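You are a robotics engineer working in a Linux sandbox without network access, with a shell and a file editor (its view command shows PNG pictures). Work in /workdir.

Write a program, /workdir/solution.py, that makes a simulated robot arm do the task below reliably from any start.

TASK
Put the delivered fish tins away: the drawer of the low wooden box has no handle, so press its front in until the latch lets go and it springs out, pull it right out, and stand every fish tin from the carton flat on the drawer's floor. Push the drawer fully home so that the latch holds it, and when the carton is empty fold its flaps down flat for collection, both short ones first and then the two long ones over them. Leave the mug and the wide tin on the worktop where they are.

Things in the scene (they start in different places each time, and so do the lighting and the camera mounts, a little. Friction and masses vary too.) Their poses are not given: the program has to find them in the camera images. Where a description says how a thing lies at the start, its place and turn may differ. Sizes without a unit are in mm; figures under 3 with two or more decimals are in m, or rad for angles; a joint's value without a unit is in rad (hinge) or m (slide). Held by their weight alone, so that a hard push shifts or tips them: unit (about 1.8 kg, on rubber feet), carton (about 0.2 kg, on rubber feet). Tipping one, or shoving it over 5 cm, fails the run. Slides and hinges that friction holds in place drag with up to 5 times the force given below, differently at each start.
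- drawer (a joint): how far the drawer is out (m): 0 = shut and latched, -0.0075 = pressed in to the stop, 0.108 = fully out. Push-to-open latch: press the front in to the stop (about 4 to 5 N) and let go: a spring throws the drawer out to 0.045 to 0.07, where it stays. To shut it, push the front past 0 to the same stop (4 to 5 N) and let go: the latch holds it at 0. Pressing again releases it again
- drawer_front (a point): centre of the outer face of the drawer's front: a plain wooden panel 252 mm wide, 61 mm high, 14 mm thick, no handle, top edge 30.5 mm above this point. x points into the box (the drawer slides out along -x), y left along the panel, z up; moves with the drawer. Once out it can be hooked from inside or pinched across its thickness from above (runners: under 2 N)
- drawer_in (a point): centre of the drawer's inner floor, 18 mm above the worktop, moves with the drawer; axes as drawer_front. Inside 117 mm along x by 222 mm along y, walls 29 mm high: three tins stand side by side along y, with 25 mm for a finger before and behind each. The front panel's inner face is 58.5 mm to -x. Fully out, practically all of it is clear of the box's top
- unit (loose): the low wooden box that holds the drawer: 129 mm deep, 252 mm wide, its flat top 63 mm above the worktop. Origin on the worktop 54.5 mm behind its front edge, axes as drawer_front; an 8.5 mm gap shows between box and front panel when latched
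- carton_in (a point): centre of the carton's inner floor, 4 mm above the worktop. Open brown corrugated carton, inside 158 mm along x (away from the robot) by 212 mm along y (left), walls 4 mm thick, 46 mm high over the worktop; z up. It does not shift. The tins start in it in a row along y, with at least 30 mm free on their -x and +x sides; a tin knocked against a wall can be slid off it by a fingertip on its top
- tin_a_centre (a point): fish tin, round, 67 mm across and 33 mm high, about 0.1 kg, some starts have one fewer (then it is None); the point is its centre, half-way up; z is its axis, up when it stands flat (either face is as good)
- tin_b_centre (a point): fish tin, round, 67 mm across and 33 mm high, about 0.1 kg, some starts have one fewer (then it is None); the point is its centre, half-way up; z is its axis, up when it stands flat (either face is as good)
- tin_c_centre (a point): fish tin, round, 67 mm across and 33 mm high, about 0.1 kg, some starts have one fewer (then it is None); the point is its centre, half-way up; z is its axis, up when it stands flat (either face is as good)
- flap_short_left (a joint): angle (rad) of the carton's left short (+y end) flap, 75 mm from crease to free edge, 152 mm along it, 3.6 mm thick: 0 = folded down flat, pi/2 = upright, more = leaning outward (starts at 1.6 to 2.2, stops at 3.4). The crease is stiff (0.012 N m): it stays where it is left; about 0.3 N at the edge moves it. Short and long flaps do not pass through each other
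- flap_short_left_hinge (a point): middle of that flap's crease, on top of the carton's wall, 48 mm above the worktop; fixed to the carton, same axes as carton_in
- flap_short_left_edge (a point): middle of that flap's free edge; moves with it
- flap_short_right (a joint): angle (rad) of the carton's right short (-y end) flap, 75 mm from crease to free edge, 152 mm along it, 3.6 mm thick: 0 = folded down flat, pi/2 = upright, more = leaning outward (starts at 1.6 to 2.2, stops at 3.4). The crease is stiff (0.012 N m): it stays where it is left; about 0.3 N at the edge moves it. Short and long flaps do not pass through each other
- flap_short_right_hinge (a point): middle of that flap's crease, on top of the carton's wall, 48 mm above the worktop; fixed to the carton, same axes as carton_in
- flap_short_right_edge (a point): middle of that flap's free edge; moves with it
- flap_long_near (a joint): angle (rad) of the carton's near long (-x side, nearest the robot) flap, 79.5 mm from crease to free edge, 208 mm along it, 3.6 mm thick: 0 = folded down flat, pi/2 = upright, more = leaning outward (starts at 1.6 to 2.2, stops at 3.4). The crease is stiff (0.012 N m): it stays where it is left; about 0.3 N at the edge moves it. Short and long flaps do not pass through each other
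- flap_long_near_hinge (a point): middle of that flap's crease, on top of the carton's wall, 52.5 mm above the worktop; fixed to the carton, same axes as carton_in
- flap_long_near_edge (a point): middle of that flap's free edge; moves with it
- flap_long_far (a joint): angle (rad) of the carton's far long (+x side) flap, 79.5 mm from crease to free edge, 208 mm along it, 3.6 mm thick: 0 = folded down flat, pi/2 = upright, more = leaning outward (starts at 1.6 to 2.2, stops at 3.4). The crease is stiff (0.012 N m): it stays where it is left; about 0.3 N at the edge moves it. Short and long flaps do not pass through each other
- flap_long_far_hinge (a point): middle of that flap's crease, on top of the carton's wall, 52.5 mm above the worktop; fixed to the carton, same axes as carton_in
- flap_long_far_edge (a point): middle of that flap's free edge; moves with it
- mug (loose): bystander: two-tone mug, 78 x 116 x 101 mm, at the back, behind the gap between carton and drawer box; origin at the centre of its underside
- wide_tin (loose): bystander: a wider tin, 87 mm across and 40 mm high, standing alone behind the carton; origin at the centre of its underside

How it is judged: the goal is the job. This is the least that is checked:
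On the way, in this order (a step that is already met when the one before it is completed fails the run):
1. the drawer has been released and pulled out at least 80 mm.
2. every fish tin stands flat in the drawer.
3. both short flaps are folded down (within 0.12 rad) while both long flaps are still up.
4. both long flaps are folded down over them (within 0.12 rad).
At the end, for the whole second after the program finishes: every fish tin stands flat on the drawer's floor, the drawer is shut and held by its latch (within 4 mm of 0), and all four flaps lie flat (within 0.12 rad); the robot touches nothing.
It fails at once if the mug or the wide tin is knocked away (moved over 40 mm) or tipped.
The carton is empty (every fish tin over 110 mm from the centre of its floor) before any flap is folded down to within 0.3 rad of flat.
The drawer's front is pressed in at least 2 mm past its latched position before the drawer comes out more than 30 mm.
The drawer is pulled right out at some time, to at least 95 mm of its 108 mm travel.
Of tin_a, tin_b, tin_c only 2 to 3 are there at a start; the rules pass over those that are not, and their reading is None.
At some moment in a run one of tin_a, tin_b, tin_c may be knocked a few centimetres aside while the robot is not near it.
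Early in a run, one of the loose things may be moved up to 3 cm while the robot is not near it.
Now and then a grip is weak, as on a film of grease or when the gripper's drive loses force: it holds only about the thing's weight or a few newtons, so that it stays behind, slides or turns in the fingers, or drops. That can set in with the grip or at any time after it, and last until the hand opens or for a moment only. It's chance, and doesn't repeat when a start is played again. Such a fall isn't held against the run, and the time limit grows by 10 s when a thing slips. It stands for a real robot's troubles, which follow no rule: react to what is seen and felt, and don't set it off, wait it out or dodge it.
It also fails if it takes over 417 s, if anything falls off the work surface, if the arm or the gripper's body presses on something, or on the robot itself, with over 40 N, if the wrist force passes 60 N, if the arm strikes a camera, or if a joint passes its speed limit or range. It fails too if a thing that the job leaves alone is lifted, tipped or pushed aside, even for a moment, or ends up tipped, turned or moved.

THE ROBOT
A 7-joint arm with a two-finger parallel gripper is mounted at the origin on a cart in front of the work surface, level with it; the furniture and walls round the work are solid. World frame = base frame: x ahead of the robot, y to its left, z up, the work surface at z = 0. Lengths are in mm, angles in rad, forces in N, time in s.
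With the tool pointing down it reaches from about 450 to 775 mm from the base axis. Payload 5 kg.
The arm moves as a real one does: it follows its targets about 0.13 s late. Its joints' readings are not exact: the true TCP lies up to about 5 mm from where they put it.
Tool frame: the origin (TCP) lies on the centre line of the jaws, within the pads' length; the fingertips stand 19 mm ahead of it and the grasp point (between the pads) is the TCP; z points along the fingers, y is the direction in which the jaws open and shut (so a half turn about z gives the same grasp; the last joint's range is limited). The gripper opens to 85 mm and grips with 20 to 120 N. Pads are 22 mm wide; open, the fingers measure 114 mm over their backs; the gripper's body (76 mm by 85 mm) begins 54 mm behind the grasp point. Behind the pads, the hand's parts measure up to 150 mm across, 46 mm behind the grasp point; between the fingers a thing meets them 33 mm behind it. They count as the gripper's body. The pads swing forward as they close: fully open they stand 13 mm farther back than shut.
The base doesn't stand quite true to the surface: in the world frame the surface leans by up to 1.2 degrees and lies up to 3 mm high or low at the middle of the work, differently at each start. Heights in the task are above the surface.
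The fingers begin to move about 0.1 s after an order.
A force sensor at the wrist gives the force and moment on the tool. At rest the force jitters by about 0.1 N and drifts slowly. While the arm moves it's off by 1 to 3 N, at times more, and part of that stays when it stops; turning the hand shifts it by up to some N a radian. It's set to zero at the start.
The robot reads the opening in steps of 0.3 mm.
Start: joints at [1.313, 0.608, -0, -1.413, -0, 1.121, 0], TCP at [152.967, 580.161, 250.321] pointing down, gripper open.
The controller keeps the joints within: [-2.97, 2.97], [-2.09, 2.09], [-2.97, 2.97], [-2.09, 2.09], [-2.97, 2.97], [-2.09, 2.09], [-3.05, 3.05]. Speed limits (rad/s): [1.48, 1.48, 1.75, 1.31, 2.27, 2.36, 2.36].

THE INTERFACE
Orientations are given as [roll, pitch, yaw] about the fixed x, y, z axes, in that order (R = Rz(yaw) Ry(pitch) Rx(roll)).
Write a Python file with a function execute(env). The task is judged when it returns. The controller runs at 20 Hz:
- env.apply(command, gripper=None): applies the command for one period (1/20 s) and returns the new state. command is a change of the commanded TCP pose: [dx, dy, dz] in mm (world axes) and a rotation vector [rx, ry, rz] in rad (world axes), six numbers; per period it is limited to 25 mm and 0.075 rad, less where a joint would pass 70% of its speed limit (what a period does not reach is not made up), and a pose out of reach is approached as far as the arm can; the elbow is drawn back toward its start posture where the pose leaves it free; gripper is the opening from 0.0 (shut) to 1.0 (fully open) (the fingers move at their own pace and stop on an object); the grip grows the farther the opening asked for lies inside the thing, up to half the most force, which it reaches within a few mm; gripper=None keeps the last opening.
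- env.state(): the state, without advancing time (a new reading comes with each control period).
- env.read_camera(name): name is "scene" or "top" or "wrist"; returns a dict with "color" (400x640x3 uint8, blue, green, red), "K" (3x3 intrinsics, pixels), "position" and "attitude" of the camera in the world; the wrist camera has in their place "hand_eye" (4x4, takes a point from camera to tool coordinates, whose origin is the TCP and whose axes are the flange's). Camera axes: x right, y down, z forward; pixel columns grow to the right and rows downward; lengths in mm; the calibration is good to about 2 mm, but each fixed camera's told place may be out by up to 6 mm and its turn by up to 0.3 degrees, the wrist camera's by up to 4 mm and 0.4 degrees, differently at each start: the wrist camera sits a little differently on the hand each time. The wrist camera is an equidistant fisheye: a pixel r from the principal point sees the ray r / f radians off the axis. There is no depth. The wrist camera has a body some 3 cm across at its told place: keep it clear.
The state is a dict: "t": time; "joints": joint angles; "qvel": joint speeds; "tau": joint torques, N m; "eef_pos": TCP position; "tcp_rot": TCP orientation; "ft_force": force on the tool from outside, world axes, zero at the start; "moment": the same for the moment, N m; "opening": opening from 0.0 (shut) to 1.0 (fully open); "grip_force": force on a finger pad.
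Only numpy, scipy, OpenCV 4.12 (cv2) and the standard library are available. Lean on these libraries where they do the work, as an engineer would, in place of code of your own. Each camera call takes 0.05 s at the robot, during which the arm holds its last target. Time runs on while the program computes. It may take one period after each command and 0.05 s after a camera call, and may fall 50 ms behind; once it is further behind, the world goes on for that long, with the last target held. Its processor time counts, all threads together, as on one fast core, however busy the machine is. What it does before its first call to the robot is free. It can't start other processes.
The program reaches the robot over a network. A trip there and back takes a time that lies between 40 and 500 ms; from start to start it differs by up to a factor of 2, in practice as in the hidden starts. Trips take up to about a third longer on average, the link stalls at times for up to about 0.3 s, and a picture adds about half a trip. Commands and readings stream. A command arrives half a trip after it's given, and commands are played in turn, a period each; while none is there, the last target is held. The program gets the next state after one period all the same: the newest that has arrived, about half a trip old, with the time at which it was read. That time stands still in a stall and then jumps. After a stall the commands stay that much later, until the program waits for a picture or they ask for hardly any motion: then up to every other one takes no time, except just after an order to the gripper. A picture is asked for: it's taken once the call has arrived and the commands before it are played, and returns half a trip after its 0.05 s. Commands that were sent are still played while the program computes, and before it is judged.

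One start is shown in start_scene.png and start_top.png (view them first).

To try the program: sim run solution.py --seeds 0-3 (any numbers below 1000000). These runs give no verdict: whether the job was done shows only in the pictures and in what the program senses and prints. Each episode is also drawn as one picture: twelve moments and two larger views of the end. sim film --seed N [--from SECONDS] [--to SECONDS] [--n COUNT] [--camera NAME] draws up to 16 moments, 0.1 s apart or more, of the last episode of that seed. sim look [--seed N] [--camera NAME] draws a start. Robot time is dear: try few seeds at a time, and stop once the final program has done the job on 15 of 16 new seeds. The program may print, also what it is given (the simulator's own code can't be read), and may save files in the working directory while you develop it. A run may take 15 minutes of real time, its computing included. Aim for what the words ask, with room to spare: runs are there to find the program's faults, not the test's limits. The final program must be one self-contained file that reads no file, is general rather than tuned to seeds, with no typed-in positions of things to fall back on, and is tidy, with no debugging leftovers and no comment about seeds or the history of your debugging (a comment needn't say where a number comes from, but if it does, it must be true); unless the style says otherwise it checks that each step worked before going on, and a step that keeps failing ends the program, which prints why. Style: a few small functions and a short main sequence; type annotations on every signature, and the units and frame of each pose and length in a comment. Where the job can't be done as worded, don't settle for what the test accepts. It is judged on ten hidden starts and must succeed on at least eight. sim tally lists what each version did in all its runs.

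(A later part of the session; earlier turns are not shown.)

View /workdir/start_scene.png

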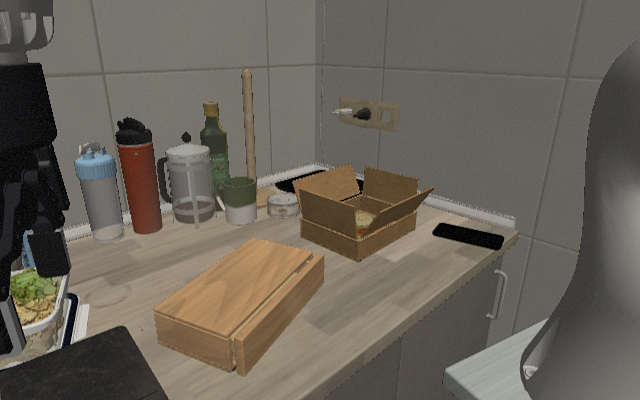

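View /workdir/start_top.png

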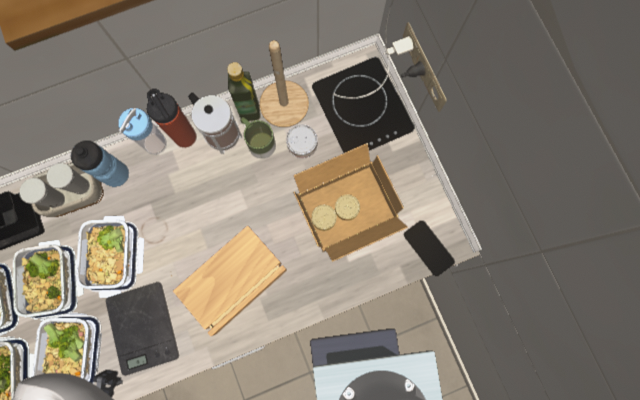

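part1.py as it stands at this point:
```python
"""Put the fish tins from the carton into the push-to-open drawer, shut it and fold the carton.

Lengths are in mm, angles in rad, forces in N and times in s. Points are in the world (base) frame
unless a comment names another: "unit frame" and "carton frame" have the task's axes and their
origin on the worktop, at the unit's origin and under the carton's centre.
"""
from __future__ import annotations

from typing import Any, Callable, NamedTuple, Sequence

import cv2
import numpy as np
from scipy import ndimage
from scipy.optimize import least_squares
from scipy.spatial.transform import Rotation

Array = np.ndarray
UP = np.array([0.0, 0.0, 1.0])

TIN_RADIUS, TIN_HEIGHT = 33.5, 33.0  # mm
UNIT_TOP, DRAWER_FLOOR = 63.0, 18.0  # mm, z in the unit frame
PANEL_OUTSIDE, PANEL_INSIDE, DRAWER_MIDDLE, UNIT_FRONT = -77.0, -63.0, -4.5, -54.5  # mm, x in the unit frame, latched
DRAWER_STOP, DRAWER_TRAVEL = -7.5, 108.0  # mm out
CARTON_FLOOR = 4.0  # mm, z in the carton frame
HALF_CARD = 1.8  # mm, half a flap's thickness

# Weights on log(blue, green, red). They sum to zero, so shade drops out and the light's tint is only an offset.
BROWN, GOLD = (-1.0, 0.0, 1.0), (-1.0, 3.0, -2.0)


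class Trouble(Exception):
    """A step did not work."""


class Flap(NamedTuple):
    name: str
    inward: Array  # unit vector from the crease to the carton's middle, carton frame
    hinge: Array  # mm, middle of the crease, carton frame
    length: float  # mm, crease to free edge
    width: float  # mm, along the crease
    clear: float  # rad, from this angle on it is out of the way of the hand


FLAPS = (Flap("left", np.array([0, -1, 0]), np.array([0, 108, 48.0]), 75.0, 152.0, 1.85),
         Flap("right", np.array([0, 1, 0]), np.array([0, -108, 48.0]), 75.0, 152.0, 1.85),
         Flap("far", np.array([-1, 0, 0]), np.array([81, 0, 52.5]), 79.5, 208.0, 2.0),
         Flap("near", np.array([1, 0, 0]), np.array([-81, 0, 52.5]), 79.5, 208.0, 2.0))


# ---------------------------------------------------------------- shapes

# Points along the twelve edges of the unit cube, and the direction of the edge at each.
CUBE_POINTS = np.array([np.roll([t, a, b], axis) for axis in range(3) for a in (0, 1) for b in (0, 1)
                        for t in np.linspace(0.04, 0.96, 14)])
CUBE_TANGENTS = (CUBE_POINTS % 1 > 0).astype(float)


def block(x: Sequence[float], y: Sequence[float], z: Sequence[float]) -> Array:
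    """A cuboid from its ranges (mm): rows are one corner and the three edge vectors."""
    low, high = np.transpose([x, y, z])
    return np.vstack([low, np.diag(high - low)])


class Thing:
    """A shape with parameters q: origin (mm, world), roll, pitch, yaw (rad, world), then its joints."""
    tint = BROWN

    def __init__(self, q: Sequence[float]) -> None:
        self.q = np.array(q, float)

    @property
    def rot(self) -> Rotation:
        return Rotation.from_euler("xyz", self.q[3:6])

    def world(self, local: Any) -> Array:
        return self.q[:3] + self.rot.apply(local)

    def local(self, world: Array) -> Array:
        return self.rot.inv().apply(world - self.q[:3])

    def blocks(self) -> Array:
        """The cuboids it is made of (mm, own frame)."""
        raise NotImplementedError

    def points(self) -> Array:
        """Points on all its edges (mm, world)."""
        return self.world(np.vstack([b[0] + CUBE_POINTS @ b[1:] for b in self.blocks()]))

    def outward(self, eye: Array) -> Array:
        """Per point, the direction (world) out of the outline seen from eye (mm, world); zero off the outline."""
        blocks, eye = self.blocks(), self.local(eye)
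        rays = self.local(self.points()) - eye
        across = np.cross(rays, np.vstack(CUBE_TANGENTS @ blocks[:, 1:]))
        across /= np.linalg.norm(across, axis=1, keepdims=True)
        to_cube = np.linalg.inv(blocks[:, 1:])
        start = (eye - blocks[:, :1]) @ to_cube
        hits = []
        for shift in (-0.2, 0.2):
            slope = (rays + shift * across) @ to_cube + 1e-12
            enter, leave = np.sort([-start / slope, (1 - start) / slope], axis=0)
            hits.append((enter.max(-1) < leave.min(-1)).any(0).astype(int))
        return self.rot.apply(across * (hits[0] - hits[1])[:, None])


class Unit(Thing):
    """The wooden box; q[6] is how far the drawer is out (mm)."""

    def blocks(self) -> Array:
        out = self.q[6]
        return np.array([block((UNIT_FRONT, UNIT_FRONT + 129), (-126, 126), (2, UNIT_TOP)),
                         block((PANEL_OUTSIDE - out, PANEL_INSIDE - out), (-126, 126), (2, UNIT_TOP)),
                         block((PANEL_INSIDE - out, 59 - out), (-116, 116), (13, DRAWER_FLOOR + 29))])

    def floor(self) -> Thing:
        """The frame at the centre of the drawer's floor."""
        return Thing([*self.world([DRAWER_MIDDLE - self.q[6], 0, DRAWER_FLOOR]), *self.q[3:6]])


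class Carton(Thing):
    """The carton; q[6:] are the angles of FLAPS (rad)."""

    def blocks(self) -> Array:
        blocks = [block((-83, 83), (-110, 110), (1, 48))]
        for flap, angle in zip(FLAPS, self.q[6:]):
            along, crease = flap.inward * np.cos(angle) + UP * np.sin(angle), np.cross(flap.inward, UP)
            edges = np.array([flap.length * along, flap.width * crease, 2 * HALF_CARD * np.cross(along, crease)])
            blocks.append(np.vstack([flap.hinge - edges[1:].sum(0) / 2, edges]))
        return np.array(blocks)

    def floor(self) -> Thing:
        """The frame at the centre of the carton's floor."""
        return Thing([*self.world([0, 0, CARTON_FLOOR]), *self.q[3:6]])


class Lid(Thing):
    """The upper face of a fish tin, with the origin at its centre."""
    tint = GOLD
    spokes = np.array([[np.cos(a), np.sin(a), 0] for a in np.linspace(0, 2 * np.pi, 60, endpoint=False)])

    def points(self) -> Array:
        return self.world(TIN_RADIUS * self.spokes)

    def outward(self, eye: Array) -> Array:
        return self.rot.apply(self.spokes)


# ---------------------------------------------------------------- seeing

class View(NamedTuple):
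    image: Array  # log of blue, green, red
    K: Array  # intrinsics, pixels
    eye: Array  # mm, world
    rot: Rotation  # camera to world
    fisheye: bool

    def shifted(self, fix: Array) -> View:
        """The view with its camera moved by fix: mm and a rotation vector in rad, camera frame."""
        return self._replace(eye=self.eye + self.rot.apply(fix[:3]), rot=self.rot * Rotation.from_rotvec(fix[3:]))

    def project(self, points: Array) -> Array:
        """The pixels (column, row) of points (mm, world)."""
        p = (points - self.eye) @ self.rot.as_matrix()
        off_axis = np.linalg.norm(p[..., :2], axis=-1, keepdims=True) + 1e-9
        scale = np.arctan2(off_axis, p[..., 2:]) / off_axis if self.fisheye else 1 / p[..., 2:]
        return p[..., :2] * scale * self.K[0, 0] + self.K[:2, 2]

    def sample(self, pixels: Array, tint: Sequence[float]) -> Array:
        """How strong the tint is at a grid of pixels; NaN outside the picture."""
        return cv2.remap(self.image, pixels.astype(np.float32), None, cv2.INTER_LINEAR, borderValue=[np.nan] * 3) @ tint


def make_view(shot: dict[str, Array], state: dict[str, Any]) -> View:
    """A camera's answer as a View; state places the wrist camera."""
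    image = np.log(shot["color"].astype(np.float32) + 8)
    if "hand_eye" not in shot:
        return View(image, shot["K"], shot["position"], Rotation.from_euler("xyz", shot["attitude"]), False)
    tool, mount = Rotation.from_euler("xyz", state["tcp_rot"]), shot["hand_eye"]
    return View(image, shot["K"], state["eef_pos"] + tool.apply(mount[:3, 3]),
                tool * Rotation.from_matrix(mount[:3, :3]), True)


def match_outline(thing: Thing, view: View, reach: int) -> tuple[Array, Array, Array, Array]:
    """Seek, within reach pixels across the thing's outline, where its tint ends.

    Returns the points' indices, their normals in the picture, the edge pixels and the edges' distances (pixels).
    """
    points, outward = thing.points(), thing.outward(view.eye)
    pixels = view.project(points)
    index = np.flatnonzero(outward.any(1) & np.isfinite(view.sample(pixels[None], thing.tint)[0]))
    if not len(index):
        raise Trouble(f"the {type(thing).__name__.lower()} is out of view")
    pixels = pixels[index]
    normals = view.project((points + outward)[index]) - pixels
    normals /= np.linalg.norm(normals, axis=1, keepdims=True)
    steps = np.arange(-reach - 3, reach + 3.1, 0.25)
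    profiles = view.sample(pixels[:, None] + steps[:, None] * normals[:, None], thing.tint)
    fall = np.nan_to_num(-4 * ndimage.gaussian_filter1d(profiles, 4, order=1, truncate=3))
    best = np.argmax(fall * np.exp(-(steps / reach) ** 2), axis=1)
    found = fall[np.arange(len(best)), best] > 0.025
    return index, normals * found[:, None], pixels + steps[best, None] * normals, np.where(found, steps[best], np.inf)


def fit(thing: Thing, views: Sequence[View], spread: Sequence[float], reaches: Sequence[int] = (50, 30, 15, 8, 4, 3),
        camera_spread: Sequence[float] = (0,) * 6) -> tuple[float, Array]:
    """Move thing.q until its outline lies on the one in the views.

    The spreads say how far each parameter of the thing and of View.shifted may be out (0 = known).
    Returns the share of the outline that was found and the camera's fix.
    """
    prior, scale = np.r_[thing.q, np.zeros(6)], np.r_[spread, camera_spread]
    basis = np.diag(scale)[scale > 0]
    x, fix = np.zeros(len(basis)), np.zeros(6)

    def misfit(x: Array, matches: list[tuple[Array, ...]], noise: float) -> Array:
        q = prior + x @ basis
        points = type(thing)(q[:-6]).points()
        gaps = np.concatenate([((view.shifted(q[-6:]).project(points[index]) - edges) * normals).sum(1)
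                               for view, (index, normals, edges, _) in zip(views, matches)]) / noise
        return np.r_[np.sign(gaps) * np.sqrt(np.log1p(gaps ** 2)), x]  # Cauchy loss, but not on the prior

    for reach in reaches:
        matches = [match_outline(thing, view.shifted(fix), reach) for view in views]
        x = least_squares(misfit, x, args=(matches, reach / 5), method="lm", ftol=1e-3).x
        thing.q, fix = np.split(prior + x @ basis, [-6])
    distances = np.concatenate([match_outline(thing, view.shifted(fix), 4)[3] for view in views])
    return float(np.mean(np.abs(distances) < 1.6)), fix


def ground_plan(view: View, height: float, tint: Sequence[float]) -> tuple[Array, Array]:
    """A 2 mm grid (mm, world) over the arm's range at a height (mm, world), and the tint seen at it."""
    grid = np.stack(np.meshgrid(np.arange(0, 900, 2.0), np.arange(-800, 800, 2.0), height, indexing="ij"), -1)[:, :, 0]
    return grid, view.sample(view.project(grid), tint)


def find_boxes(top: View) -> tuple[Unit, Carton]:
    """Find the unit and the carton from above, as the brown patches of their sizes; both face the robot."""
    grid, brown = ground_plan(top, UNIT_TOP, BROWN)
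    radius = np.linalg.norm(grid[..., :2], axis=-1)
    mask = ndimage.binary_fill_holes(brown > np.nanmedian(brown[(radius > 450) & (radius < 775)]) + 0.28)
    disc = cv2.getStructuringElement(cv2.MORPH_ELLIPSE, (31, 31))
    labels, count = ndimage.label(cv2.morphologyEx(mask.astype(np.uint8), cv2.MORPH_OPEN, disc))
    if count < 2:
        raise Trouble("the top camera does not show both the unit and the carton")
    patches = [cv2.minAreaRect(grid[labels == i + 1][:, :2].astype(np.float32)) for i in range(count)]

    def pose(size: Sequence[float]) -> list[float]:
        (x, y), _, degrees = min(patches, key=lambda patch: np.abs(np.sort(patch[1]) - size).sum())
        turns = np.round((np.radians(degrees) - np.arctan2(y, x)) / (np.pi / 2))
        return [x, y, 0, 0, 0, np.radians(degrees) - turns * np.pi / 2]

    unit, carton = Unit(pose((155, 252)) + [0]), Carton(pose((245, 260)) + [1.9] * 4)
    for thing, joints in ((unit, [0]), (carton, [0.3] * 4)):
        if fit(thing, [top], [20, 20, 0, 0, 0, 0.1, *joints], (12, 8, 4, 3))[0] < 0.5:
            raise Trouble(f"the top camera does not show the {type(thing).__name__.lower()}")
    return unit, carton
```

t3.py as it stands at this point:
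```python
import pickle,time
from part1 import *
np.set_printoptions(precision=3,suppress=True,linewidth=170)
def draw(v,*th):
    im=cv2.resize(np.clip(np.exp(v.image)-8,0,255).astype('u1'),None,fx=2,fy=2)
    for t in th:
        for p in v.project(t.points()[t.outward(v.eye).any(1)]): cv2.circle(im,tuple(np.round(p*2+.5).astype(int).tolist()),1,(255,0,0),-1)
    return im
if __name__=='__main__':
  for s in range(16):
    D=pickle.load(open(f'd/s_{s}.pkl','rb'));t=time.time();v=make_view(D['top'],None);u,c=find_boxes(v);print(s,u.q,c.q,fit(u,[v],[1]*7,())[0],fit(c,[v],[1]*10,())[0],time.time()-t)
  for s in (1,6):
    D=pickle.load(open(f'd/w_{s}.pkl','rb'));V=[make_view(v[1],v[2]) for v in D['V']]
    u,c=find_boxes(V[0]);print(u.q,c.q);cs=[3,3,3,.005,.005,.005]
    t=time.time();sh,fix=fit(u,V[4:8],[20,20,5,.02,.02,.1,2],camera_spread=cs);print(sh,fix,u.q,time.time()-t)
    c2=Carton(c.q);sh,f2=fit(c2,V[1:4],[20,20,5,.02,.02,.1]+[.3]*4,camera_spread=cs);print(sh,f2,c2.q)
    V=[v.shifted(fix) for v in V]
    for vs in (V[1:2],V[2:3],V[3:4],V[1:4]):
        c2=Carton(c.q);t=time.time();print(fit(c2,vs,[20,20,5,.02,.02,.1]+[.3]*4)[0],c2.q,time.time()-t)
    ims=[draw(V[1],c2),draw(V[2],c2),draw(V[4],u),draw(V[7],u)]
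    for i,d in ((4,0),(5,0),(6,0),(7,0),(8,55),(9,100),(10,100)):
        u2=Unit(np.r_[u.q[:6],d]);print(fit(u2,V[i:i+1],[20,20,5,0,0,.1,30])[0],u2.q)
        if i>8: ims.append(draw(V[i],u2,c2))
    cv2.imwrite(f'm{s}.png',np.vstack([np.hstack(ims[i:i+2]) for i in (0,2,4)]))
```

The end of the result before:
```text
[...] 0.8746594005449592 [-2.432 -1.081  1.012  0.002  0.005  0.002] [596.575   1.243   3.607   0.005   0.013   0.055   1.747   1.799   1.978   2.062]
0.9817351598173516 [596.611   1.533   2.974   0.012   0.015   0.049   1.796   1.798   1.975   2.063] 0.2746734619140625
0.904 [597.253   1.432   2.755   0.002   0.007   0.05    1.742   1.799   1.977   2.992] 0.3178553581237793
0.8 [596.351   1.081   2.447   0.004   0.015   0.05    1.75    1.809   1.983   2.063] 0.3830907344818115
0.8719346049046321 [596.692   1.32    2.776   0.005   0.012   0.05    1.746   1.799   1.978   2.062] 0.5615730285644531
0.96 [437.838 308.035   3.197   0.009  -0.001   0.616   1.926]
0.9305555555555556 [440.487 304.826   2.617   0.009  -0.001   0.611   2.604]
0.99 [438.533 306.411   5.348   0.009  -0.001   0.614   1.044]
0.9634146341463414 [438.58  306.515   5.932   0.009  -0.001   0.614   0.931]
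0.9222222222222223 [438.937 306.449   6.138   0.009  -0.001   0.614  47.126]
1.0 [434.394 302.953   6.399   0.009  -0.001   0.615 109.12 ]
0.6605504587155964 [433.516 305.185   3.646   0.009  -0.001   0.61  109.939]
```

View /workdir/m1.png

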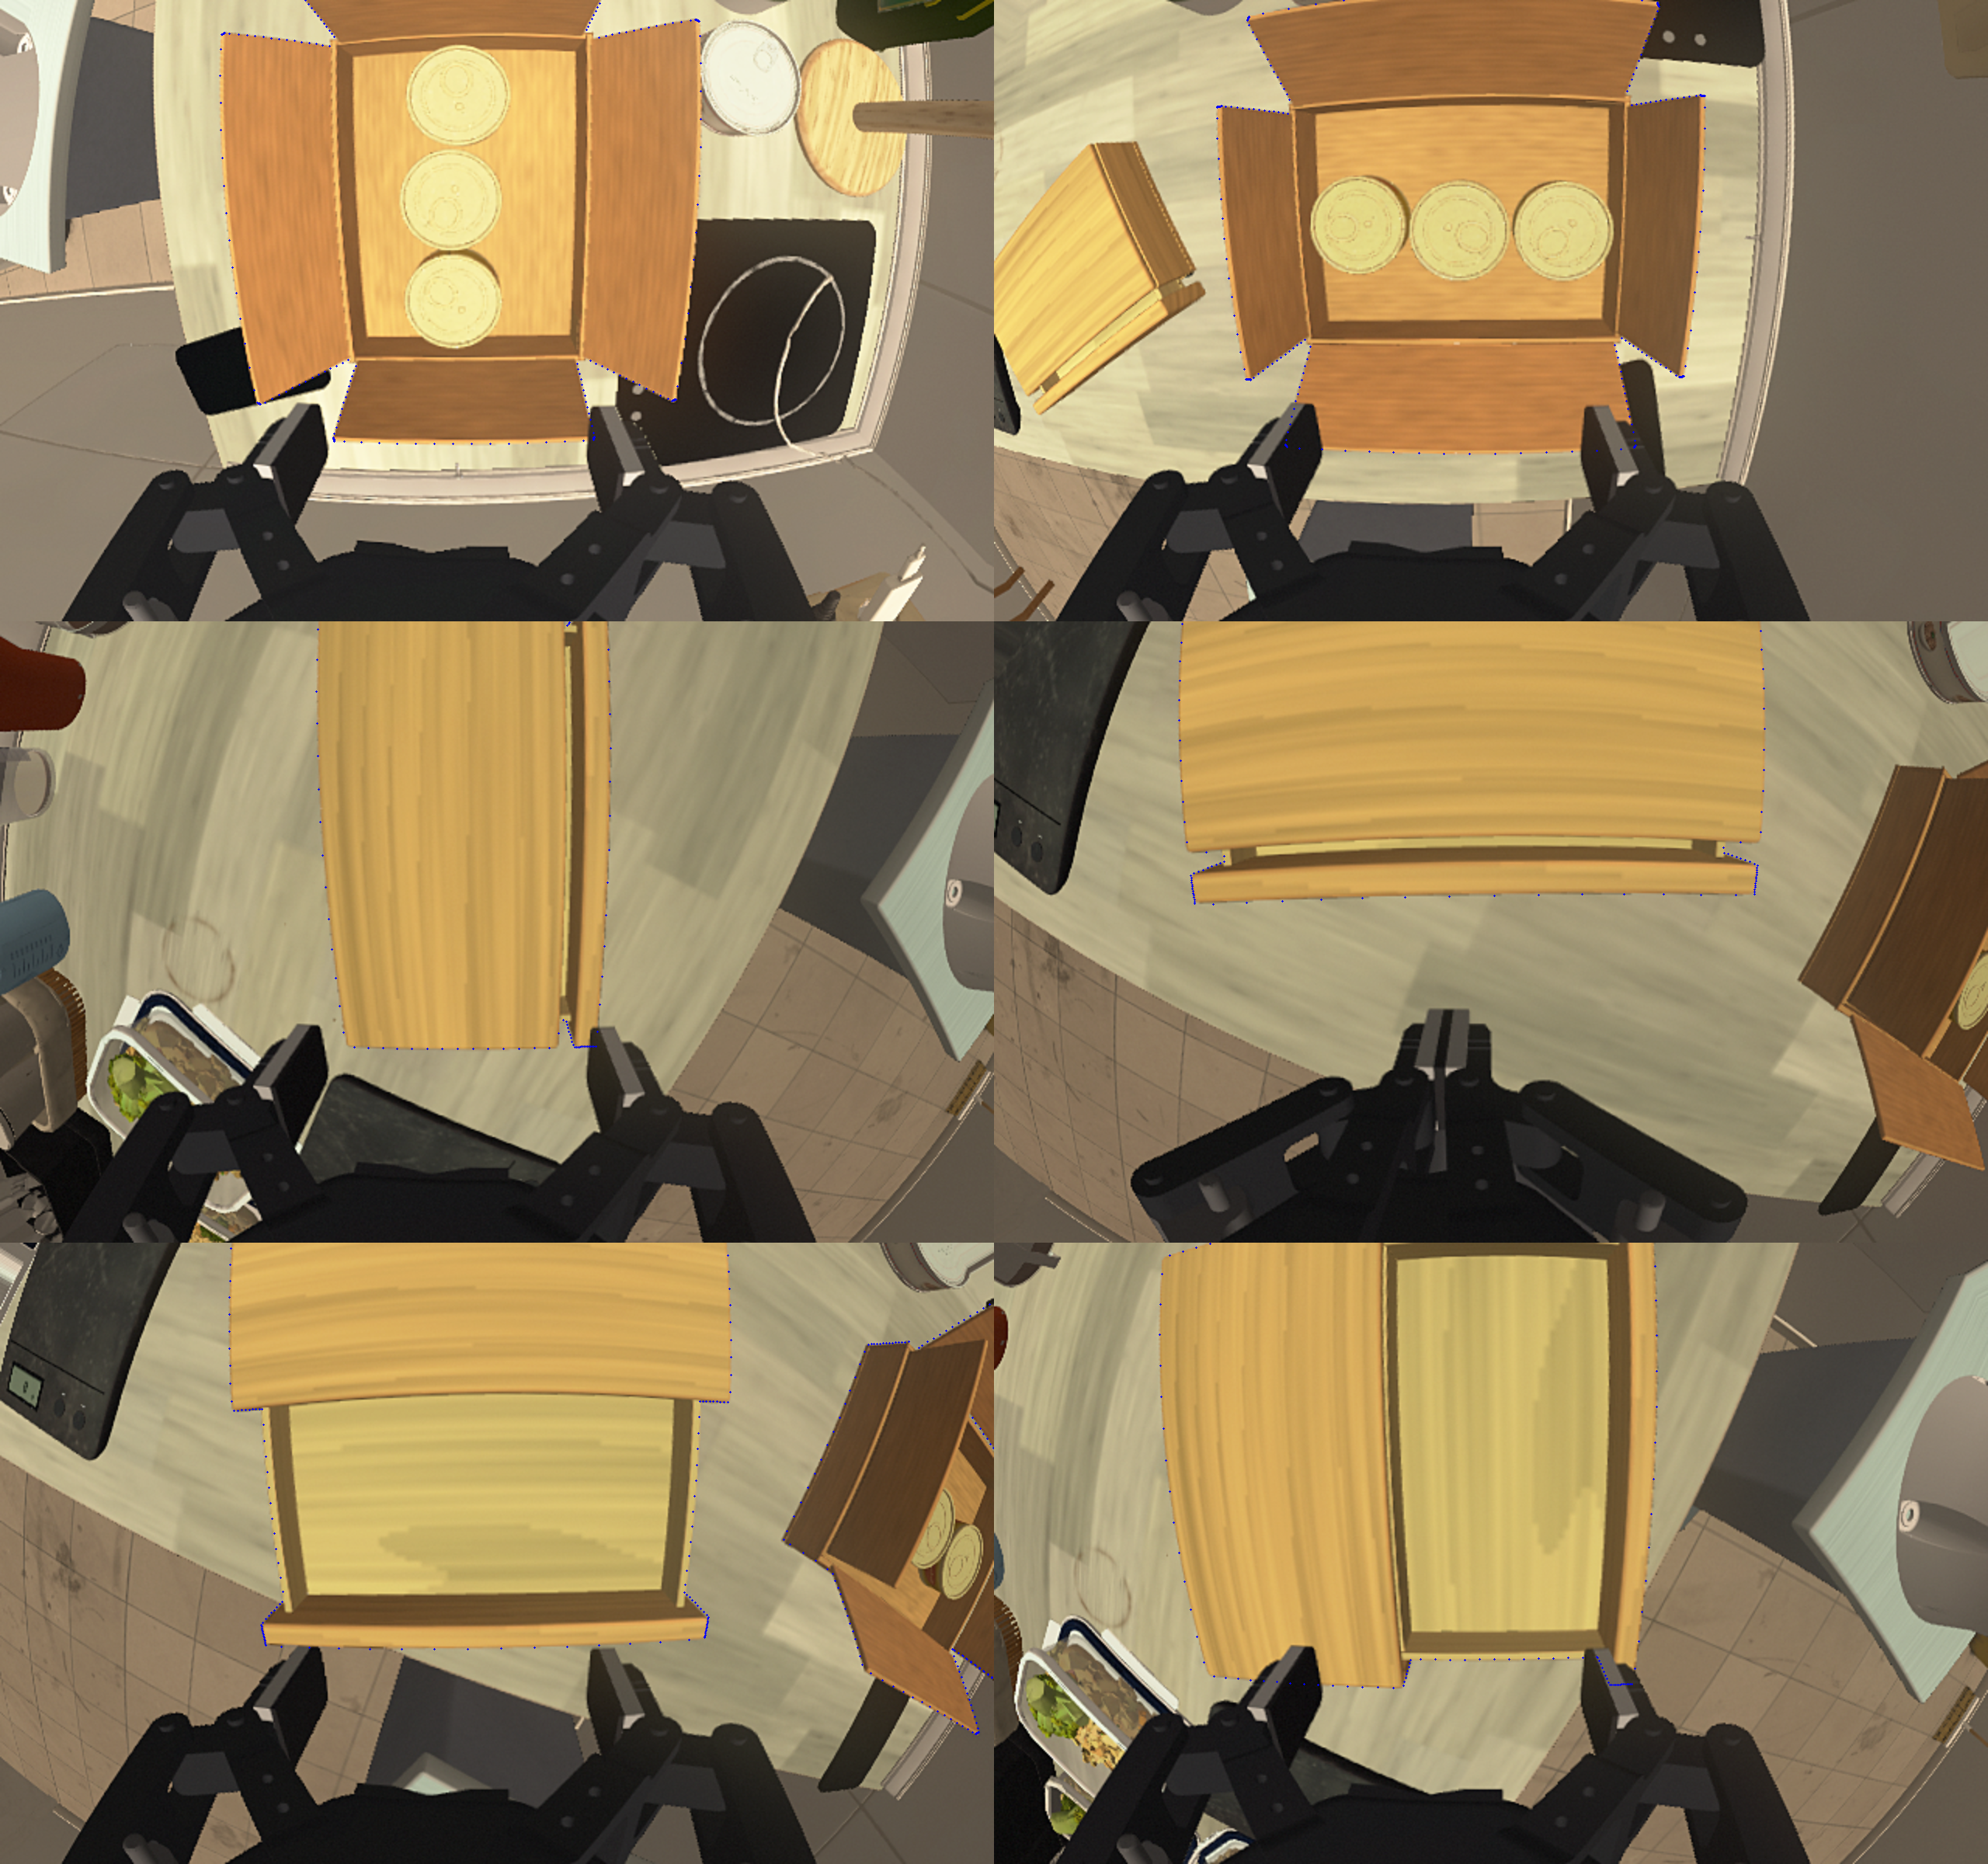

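```bash
cd /workdir; python3 - <<'E'
s=open('part1.py').read()
s=s.replace("""    pixels = pixels[index]
""","""    index = index[np.unique(pixels[index] // 5, axis=0, return_index=True)[1]]  # so that short edges count less
    pixels = pixels[index]
""")
s=s.replace("""        if fit(thing, [top], [20, 20, 0, 0, 0, 0.1, *joints], (12, 8, 4, 3))[0] < 0.5:""","""        fit(thing, [top], [20, 20, 0, 0, 0, 0.1] + [0] * len(joints), (20, 12))
        if fit(thing, [top], [20, 20, 0, 0, 0, 0.1] + joints, (12, 8, 4, 3))[0] < 0.5:""")
open('part1.py','w').write(s)
E
export OMP_NUM_THREADS=1; python3 t3.py | cut -c1-190
cat > t4.py <<'E'
from t3 import *
ims=[]
for s in (1,6):
    D=pickle.load(open(f'd/w_{s}.pkl','rb'));V=[make_view(v[1],v[2]) for v in D['V']]
    u,c=find_boxes(V[0]);cs=[3,3,3,.005,.005,.005]
    sh,fix=fit(u,V[4:8],[20,20,5,.02,.02,.1,0],camera_spread=cs);W=[v.shifted(fix) for v in V]
    fit(c,W[1:4],[20,20,5,.02,.02,.1]+[.3]*4)
    M=[(0,i,match_outline(u,W[i],3)) for i in (2,4,5,6,7)]+[(1,i,match_outline(c,W[i],3)) for i in (1,2,3,6,7)]
    def res(x,ex):
        T=[Unit(u.q+np.r_[x[:6],0]).points(),Carton(c.q+x[6:16]).points()];e=x[22:]*ex;r=[]
        for k,i,(ix,n,ed,_) in M:
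            p=V[i].shifted(x[16:22]).project(T[k][ix]);d=p-V[i].K[:2,2];p=p+d*(e[0]+e[1]*(d**2).sum(1,keepdims=True)/310**2)+e[3:5]
            r.append(((p+n*e[2]-ed)*n).sum(1))
        return np.r_[np.concatenate(r),x[16:22]/cs*.3,x[22:]*.01]
    for ex in ([0,0,0,0,0],[0,0,1,0,0],[1,1,1,0,0],[1,1,1,1,1]):
        o=least_squares(res,np.r_[np.zeros(16),fix,np.zeros(5)],args=(np.array(ex),),loss='cauchy',f_scale=.5,x_scale='jac')
        print(s,round(o.cost,1),o.x[16:22],o.x[22:],u.q[:6]+o.x[:6],c.q[:6]+o.x[6:12])
    for i in (0,1,9):
        g=V[i].image@GOLD;ims.append(np.clip((g-np.median(g))*400+100,0,255).astype('u1'))
cv2.imwrite('m.png',np.vstack([np.hstack(ims[:3]),np.hstack(ims[3:])]))
E
python3 t4.py
```

View /workdir/m.png

```text
0 [557.377 411.43    0.      0.      0.      0.67    0.   ] [549.916  25.448   0.      0.      0.      0.257   1.725   1.673   2.128   2.105] 1.0 0.9746835443037974 0.7241570949554443
1 [444.181 338.861   0.      0.      0.      0.676   0.   ] [568.753  -6.057   0.      0.      0.      0.238   1.709   1.802   2.097   2.059] 1.0 1.0 0.7290129661560059
2 [518.472 395.9     0.      0.      0.      0.597   0.   ] [548.094  39.091   0.      0.      0.      0.468   1.684   1.742   2.113   1.998] 1.0 1.0 0.6981959342956543
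3 [535.957 409.619   0.      0.      0.      0.651   0.   ] [564.743  61.346   0.      0.      0.     -0.072   1.679   1.821   2.015   2.081] 1.0 0.9736842105263158 0.686816930770874
4 [533.267 420.205   0.      0.      0.      0.574   0.   ] [543.25   63.252   0.      0.      0.      0.365   1.812   1.677   2.067   1.988] 1.0 1.0 0.6680402755737305
5 [431.117 333.159   0.      0.      0.      0.59    0.   ] [566.4   -13.728   0.      0.      0.      0.007   1.612   1.75    1.982   2.101] 1.0 0.9736842105263158 0.7107596397399902
6 [437.923 301.87    0.      0.      0.      0.615   0.   ] [597.023  -2.693   0.      0.      0.      0.054   1.736   1.787   1.963   2.048] 1.0 0.9873417721518988 0.7019224166870117
7 [562.637 408.255   0.      0.      0.      0.59    0.   ] [573.852   7.402   0.      0.      0.      0.126   1.617   1.611   2.02    2.054] 1.0 0.9324324324324325 0.7837636470794678
8 [508.868 377.179   0.      0.      0.      0.683   0.   ] [586.794 -28.568   0.      0.      0.     -0.038   1.679   1.611   2.08    1.951] 1.0 0.9864864864864865 0.6787493228912354
9 [557.868 413.756   0.      0.      0.      0.678   0.   ] [567.884  12.987   0.      0.      0.      0.192   1.843   1.804   2.08    2.106] 1.0 1.0 0.6652343273162842
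10 [441.701 319.119   0.      0.      0.      0.565   0.   ] [571.459  -7.019   0.      0.      0.     -0.265   1.766   1.697   2.051   2.118] 1.0 0.9864864864864865 0.6490528583526611
11 [521.259 411.495   0.      0.      0.      0.604   0.   ] [534.317  59.304   0.      0.      0.     -0.122   1.719   1.631   1.946   2.104] 1.0 0.9866666666666667 0.6504392623901367
12 [421.186 355.684   0.      0.      0.      0.566   0.   ] [559.584 -26.966   0.      0.      0.      0.304   1.543   1.815   2.031   2.078] 1.0 1.0 0.7676432132720947
13 [550.897 360.851   0.      0.      0.      0.699   0.   ] [546.344  12.883   0.      0.      0.      0.39    1.79    1.683   1.969   2.035] 1.0 0.9743589743589743 0.6597442626953125
14 [508.859 355.729   0.      0.      0.      0.592   0.   ] [572.648   2.165   0.      0.      0.      0.182   1.669   1.66    2.161   1.964] 1.0 0.9746835443037974 0.7280902862548828
15 [560.748 355.706   0.      0.      0.      0.552   0.   ] [574.248   1.989   0.      0.      0.      0.131   1.816   1.784   2.007   2.082] 1.0 1.0 0.6896915435791016
[444.181 338.861   0.      0.      0.      0.676   0.   ] [568.753  -6.057   0.      0.      0.      0.238   1.709   1.802   2.097   2.059]
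0.9629629629629629 [ 1.775 -1.319  0.218  0.005  0.002  0.008] [447.186 335.322   1.722   0.008   0.002   0.679   0.427] 0.49509477615356445
0.9459459459459459 [ 2.33  -1.845 -0.46   0.003  0.002  0.   ] [572.858 -10.735   0.408   0.003   0.014   0.243   1.735   1.83    2.121   2.088]
0.9694656488549618 [572.731 -10.357   0.382   0.009   0.012   0.236   1.751   1.828   2.119   2.08 ] 0.4078059196472168
0.9154929577464789 [573.194 -10.517  -0.487   0.001   0.011   0.236   1.734   1.827   2.115   2.097] 0.4241597652435303
0.9558823529411765 [572.764 -10.892  -0.198  -0.001   0.017   0.236   1.737   1.843   2.128   2.084] 0.4227156639099121
0.9434889434889435 [572.879 -10.655  -0.084   0.002   0.014   0.236   1.734   1.827   2.12    2.085] 0.6958591938018799
0.9607843137254902 [446.994 335.574   1.025   0.008   0.002   0.681   0.653]
0.9491525423728814 [448.151 334.635   0.67    0.008   0.002   0.679   1.146]
1.0 [447.213 335.518   1.421   0.008   0.002   0.68    0.481]
0.9836065573770492 [447.307 335.53    1.973   0.008   0.002   0.679   0.584]
0.8904109589041096 [447.928 335.612   2.159   0.008   0.002   0.68   47.311]
1.0 [444.65  332.906   2.599   0.008   0.002   0.681 108.462]
0.8169014084507042 [443.916 333.594   0.877   0.008   0.002   0.676 108.682]
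[437.923 301.87    0.      0.      0.      0.615   0.   ] [597.023  -2.693   0.      0.      0.      0.054   1.736   1.787   1.963   2.048]
0.9698275862068966 [-1.779 -0.647  1.985  0.004  0.002  0.005] [438.313 306.267   5.838   0.01   -0.      0.615   0.43 ] 0.44058871269226074
0.9312796208530806 [-2.133 -0.572  1.029  0.004  0.004  0.001] [596.645   1.318   3.207   0.005   0.012   0.055   1.749   1.804   1.98    2.067]
1.0 [596.488   1.309   2.795   0.007   0.014   0.051   1.793   1.801   1.98    2.063] 0.2880854606628418
0.9125 [597.058   1.488   2.128   0.003   0.009   0.051   1.747   1.803   1.978   2.073] 0.3140532970428467
0.8865248226950354 [596.712   1.427   2.287   0.005   0.01    0.051   1.746   1.81    1.983   2.065] 0.3522369861602783
0.9289099526066351 [596.722   1.401   2.291   0.005   0.011   0.051   1.749   1.804   1.98    2.067] 0.5078480243682861
0.9818181818181818 [437.897 307.503   3.961   0.01   -0.      0.615   1.491]
0.9433962264150944 [440.136 304.953   3.207   0.01   -0.      0.613   1.99 ]
0.9861111111111112 [438.394 306.413   5.589   0.01   -0.      0.615   0.638]
1.0 [438.546 306.523   5.971   0.01   -0.      0.616   0.727]
0.9076923076923077 [438.797 306.502   6.17    0.01   -0.      0.616  46.92 ]
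1.0 [434.187 302.989   6.463   0.01   -0.      0.616 108.67 ]
0.7333333333333333 [433.53  305.695   3.38    0.01   -0.      0.613 110.501]
1 45.7 [ 2.128 -1.444 -0.446  0.004  0.002  0.004] [0. 0. 0. 0. 0.] [447.084 335.167   2.453   0.014   0.003   0.683] [572.729 -10.531   0.593   0.005   0.015   0.24 ]
1 44.2 [ 2.147 -1.453 -0.455  0.004  0.001  0.004] [ 0.    0.   -0.15  0.    0.  ] [447.025 335.113   2.747   0.015   0.004   0.683] [572.766 -10.567   1.011   0.005   0.015   0.24 ]
1 43.2 [ 1.997 -0.883 -0.29   0.005  0.002  0.004] [-0.005  0.003 -0.138  0.     0.   ] [447.057 335.135   3.908   0.015   0.003   0.683] [572.832 -10.586   2.211   0.004   0.014   0.24 ]
1 43.0 [ 1.968 -0.864 -0.281  0.006  0.001  0.004] [-0.006  0.003 -0.138 -0.205 -0.345] [447.035 335.126   4.061   0.015   0.003   0.684] [572.834 -10.591   2.373   0.004   0.014   0.24 ]
6 45.0 [-2.013 -0.942  2.119  0.003  0.002  0.005] [0. 0. 0. 0. 0.] [438.086 306.098   5.776   0.01    0.002   0.615] [596.485   1.51    2.142   0.007   0.014   0.052]
6 44.1 [-2.145 -0.572  1.156  0.003  0.003  0.005] [ 0.     0.    -0.111  0.     0.   ] [438.095 306.093   7.006   0.01    0.002   0.615] [596.52    1.51    3.402   0.007   0.014   0.052]
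6 43.1 [-2.282  0.051  0.39   0.004  0.003  0.005] [-0.002 -0.001 -0.136  0.     0.   ] [438.12  306.097   8.473   0.011   0.001   0.615] [596.611   1.491   4.952   0.006   0.013   0.052]
6 41.7 [-2.489  0.313 -0.317  0.007  0.001  0.004] [-0.003 -0.    -0.166 -0.839 -0.975] [438.145 306.113   9.595   0.012  -0.001   0.615] [596.643   1.417   6.155   0.006   0.012   0.052]
```

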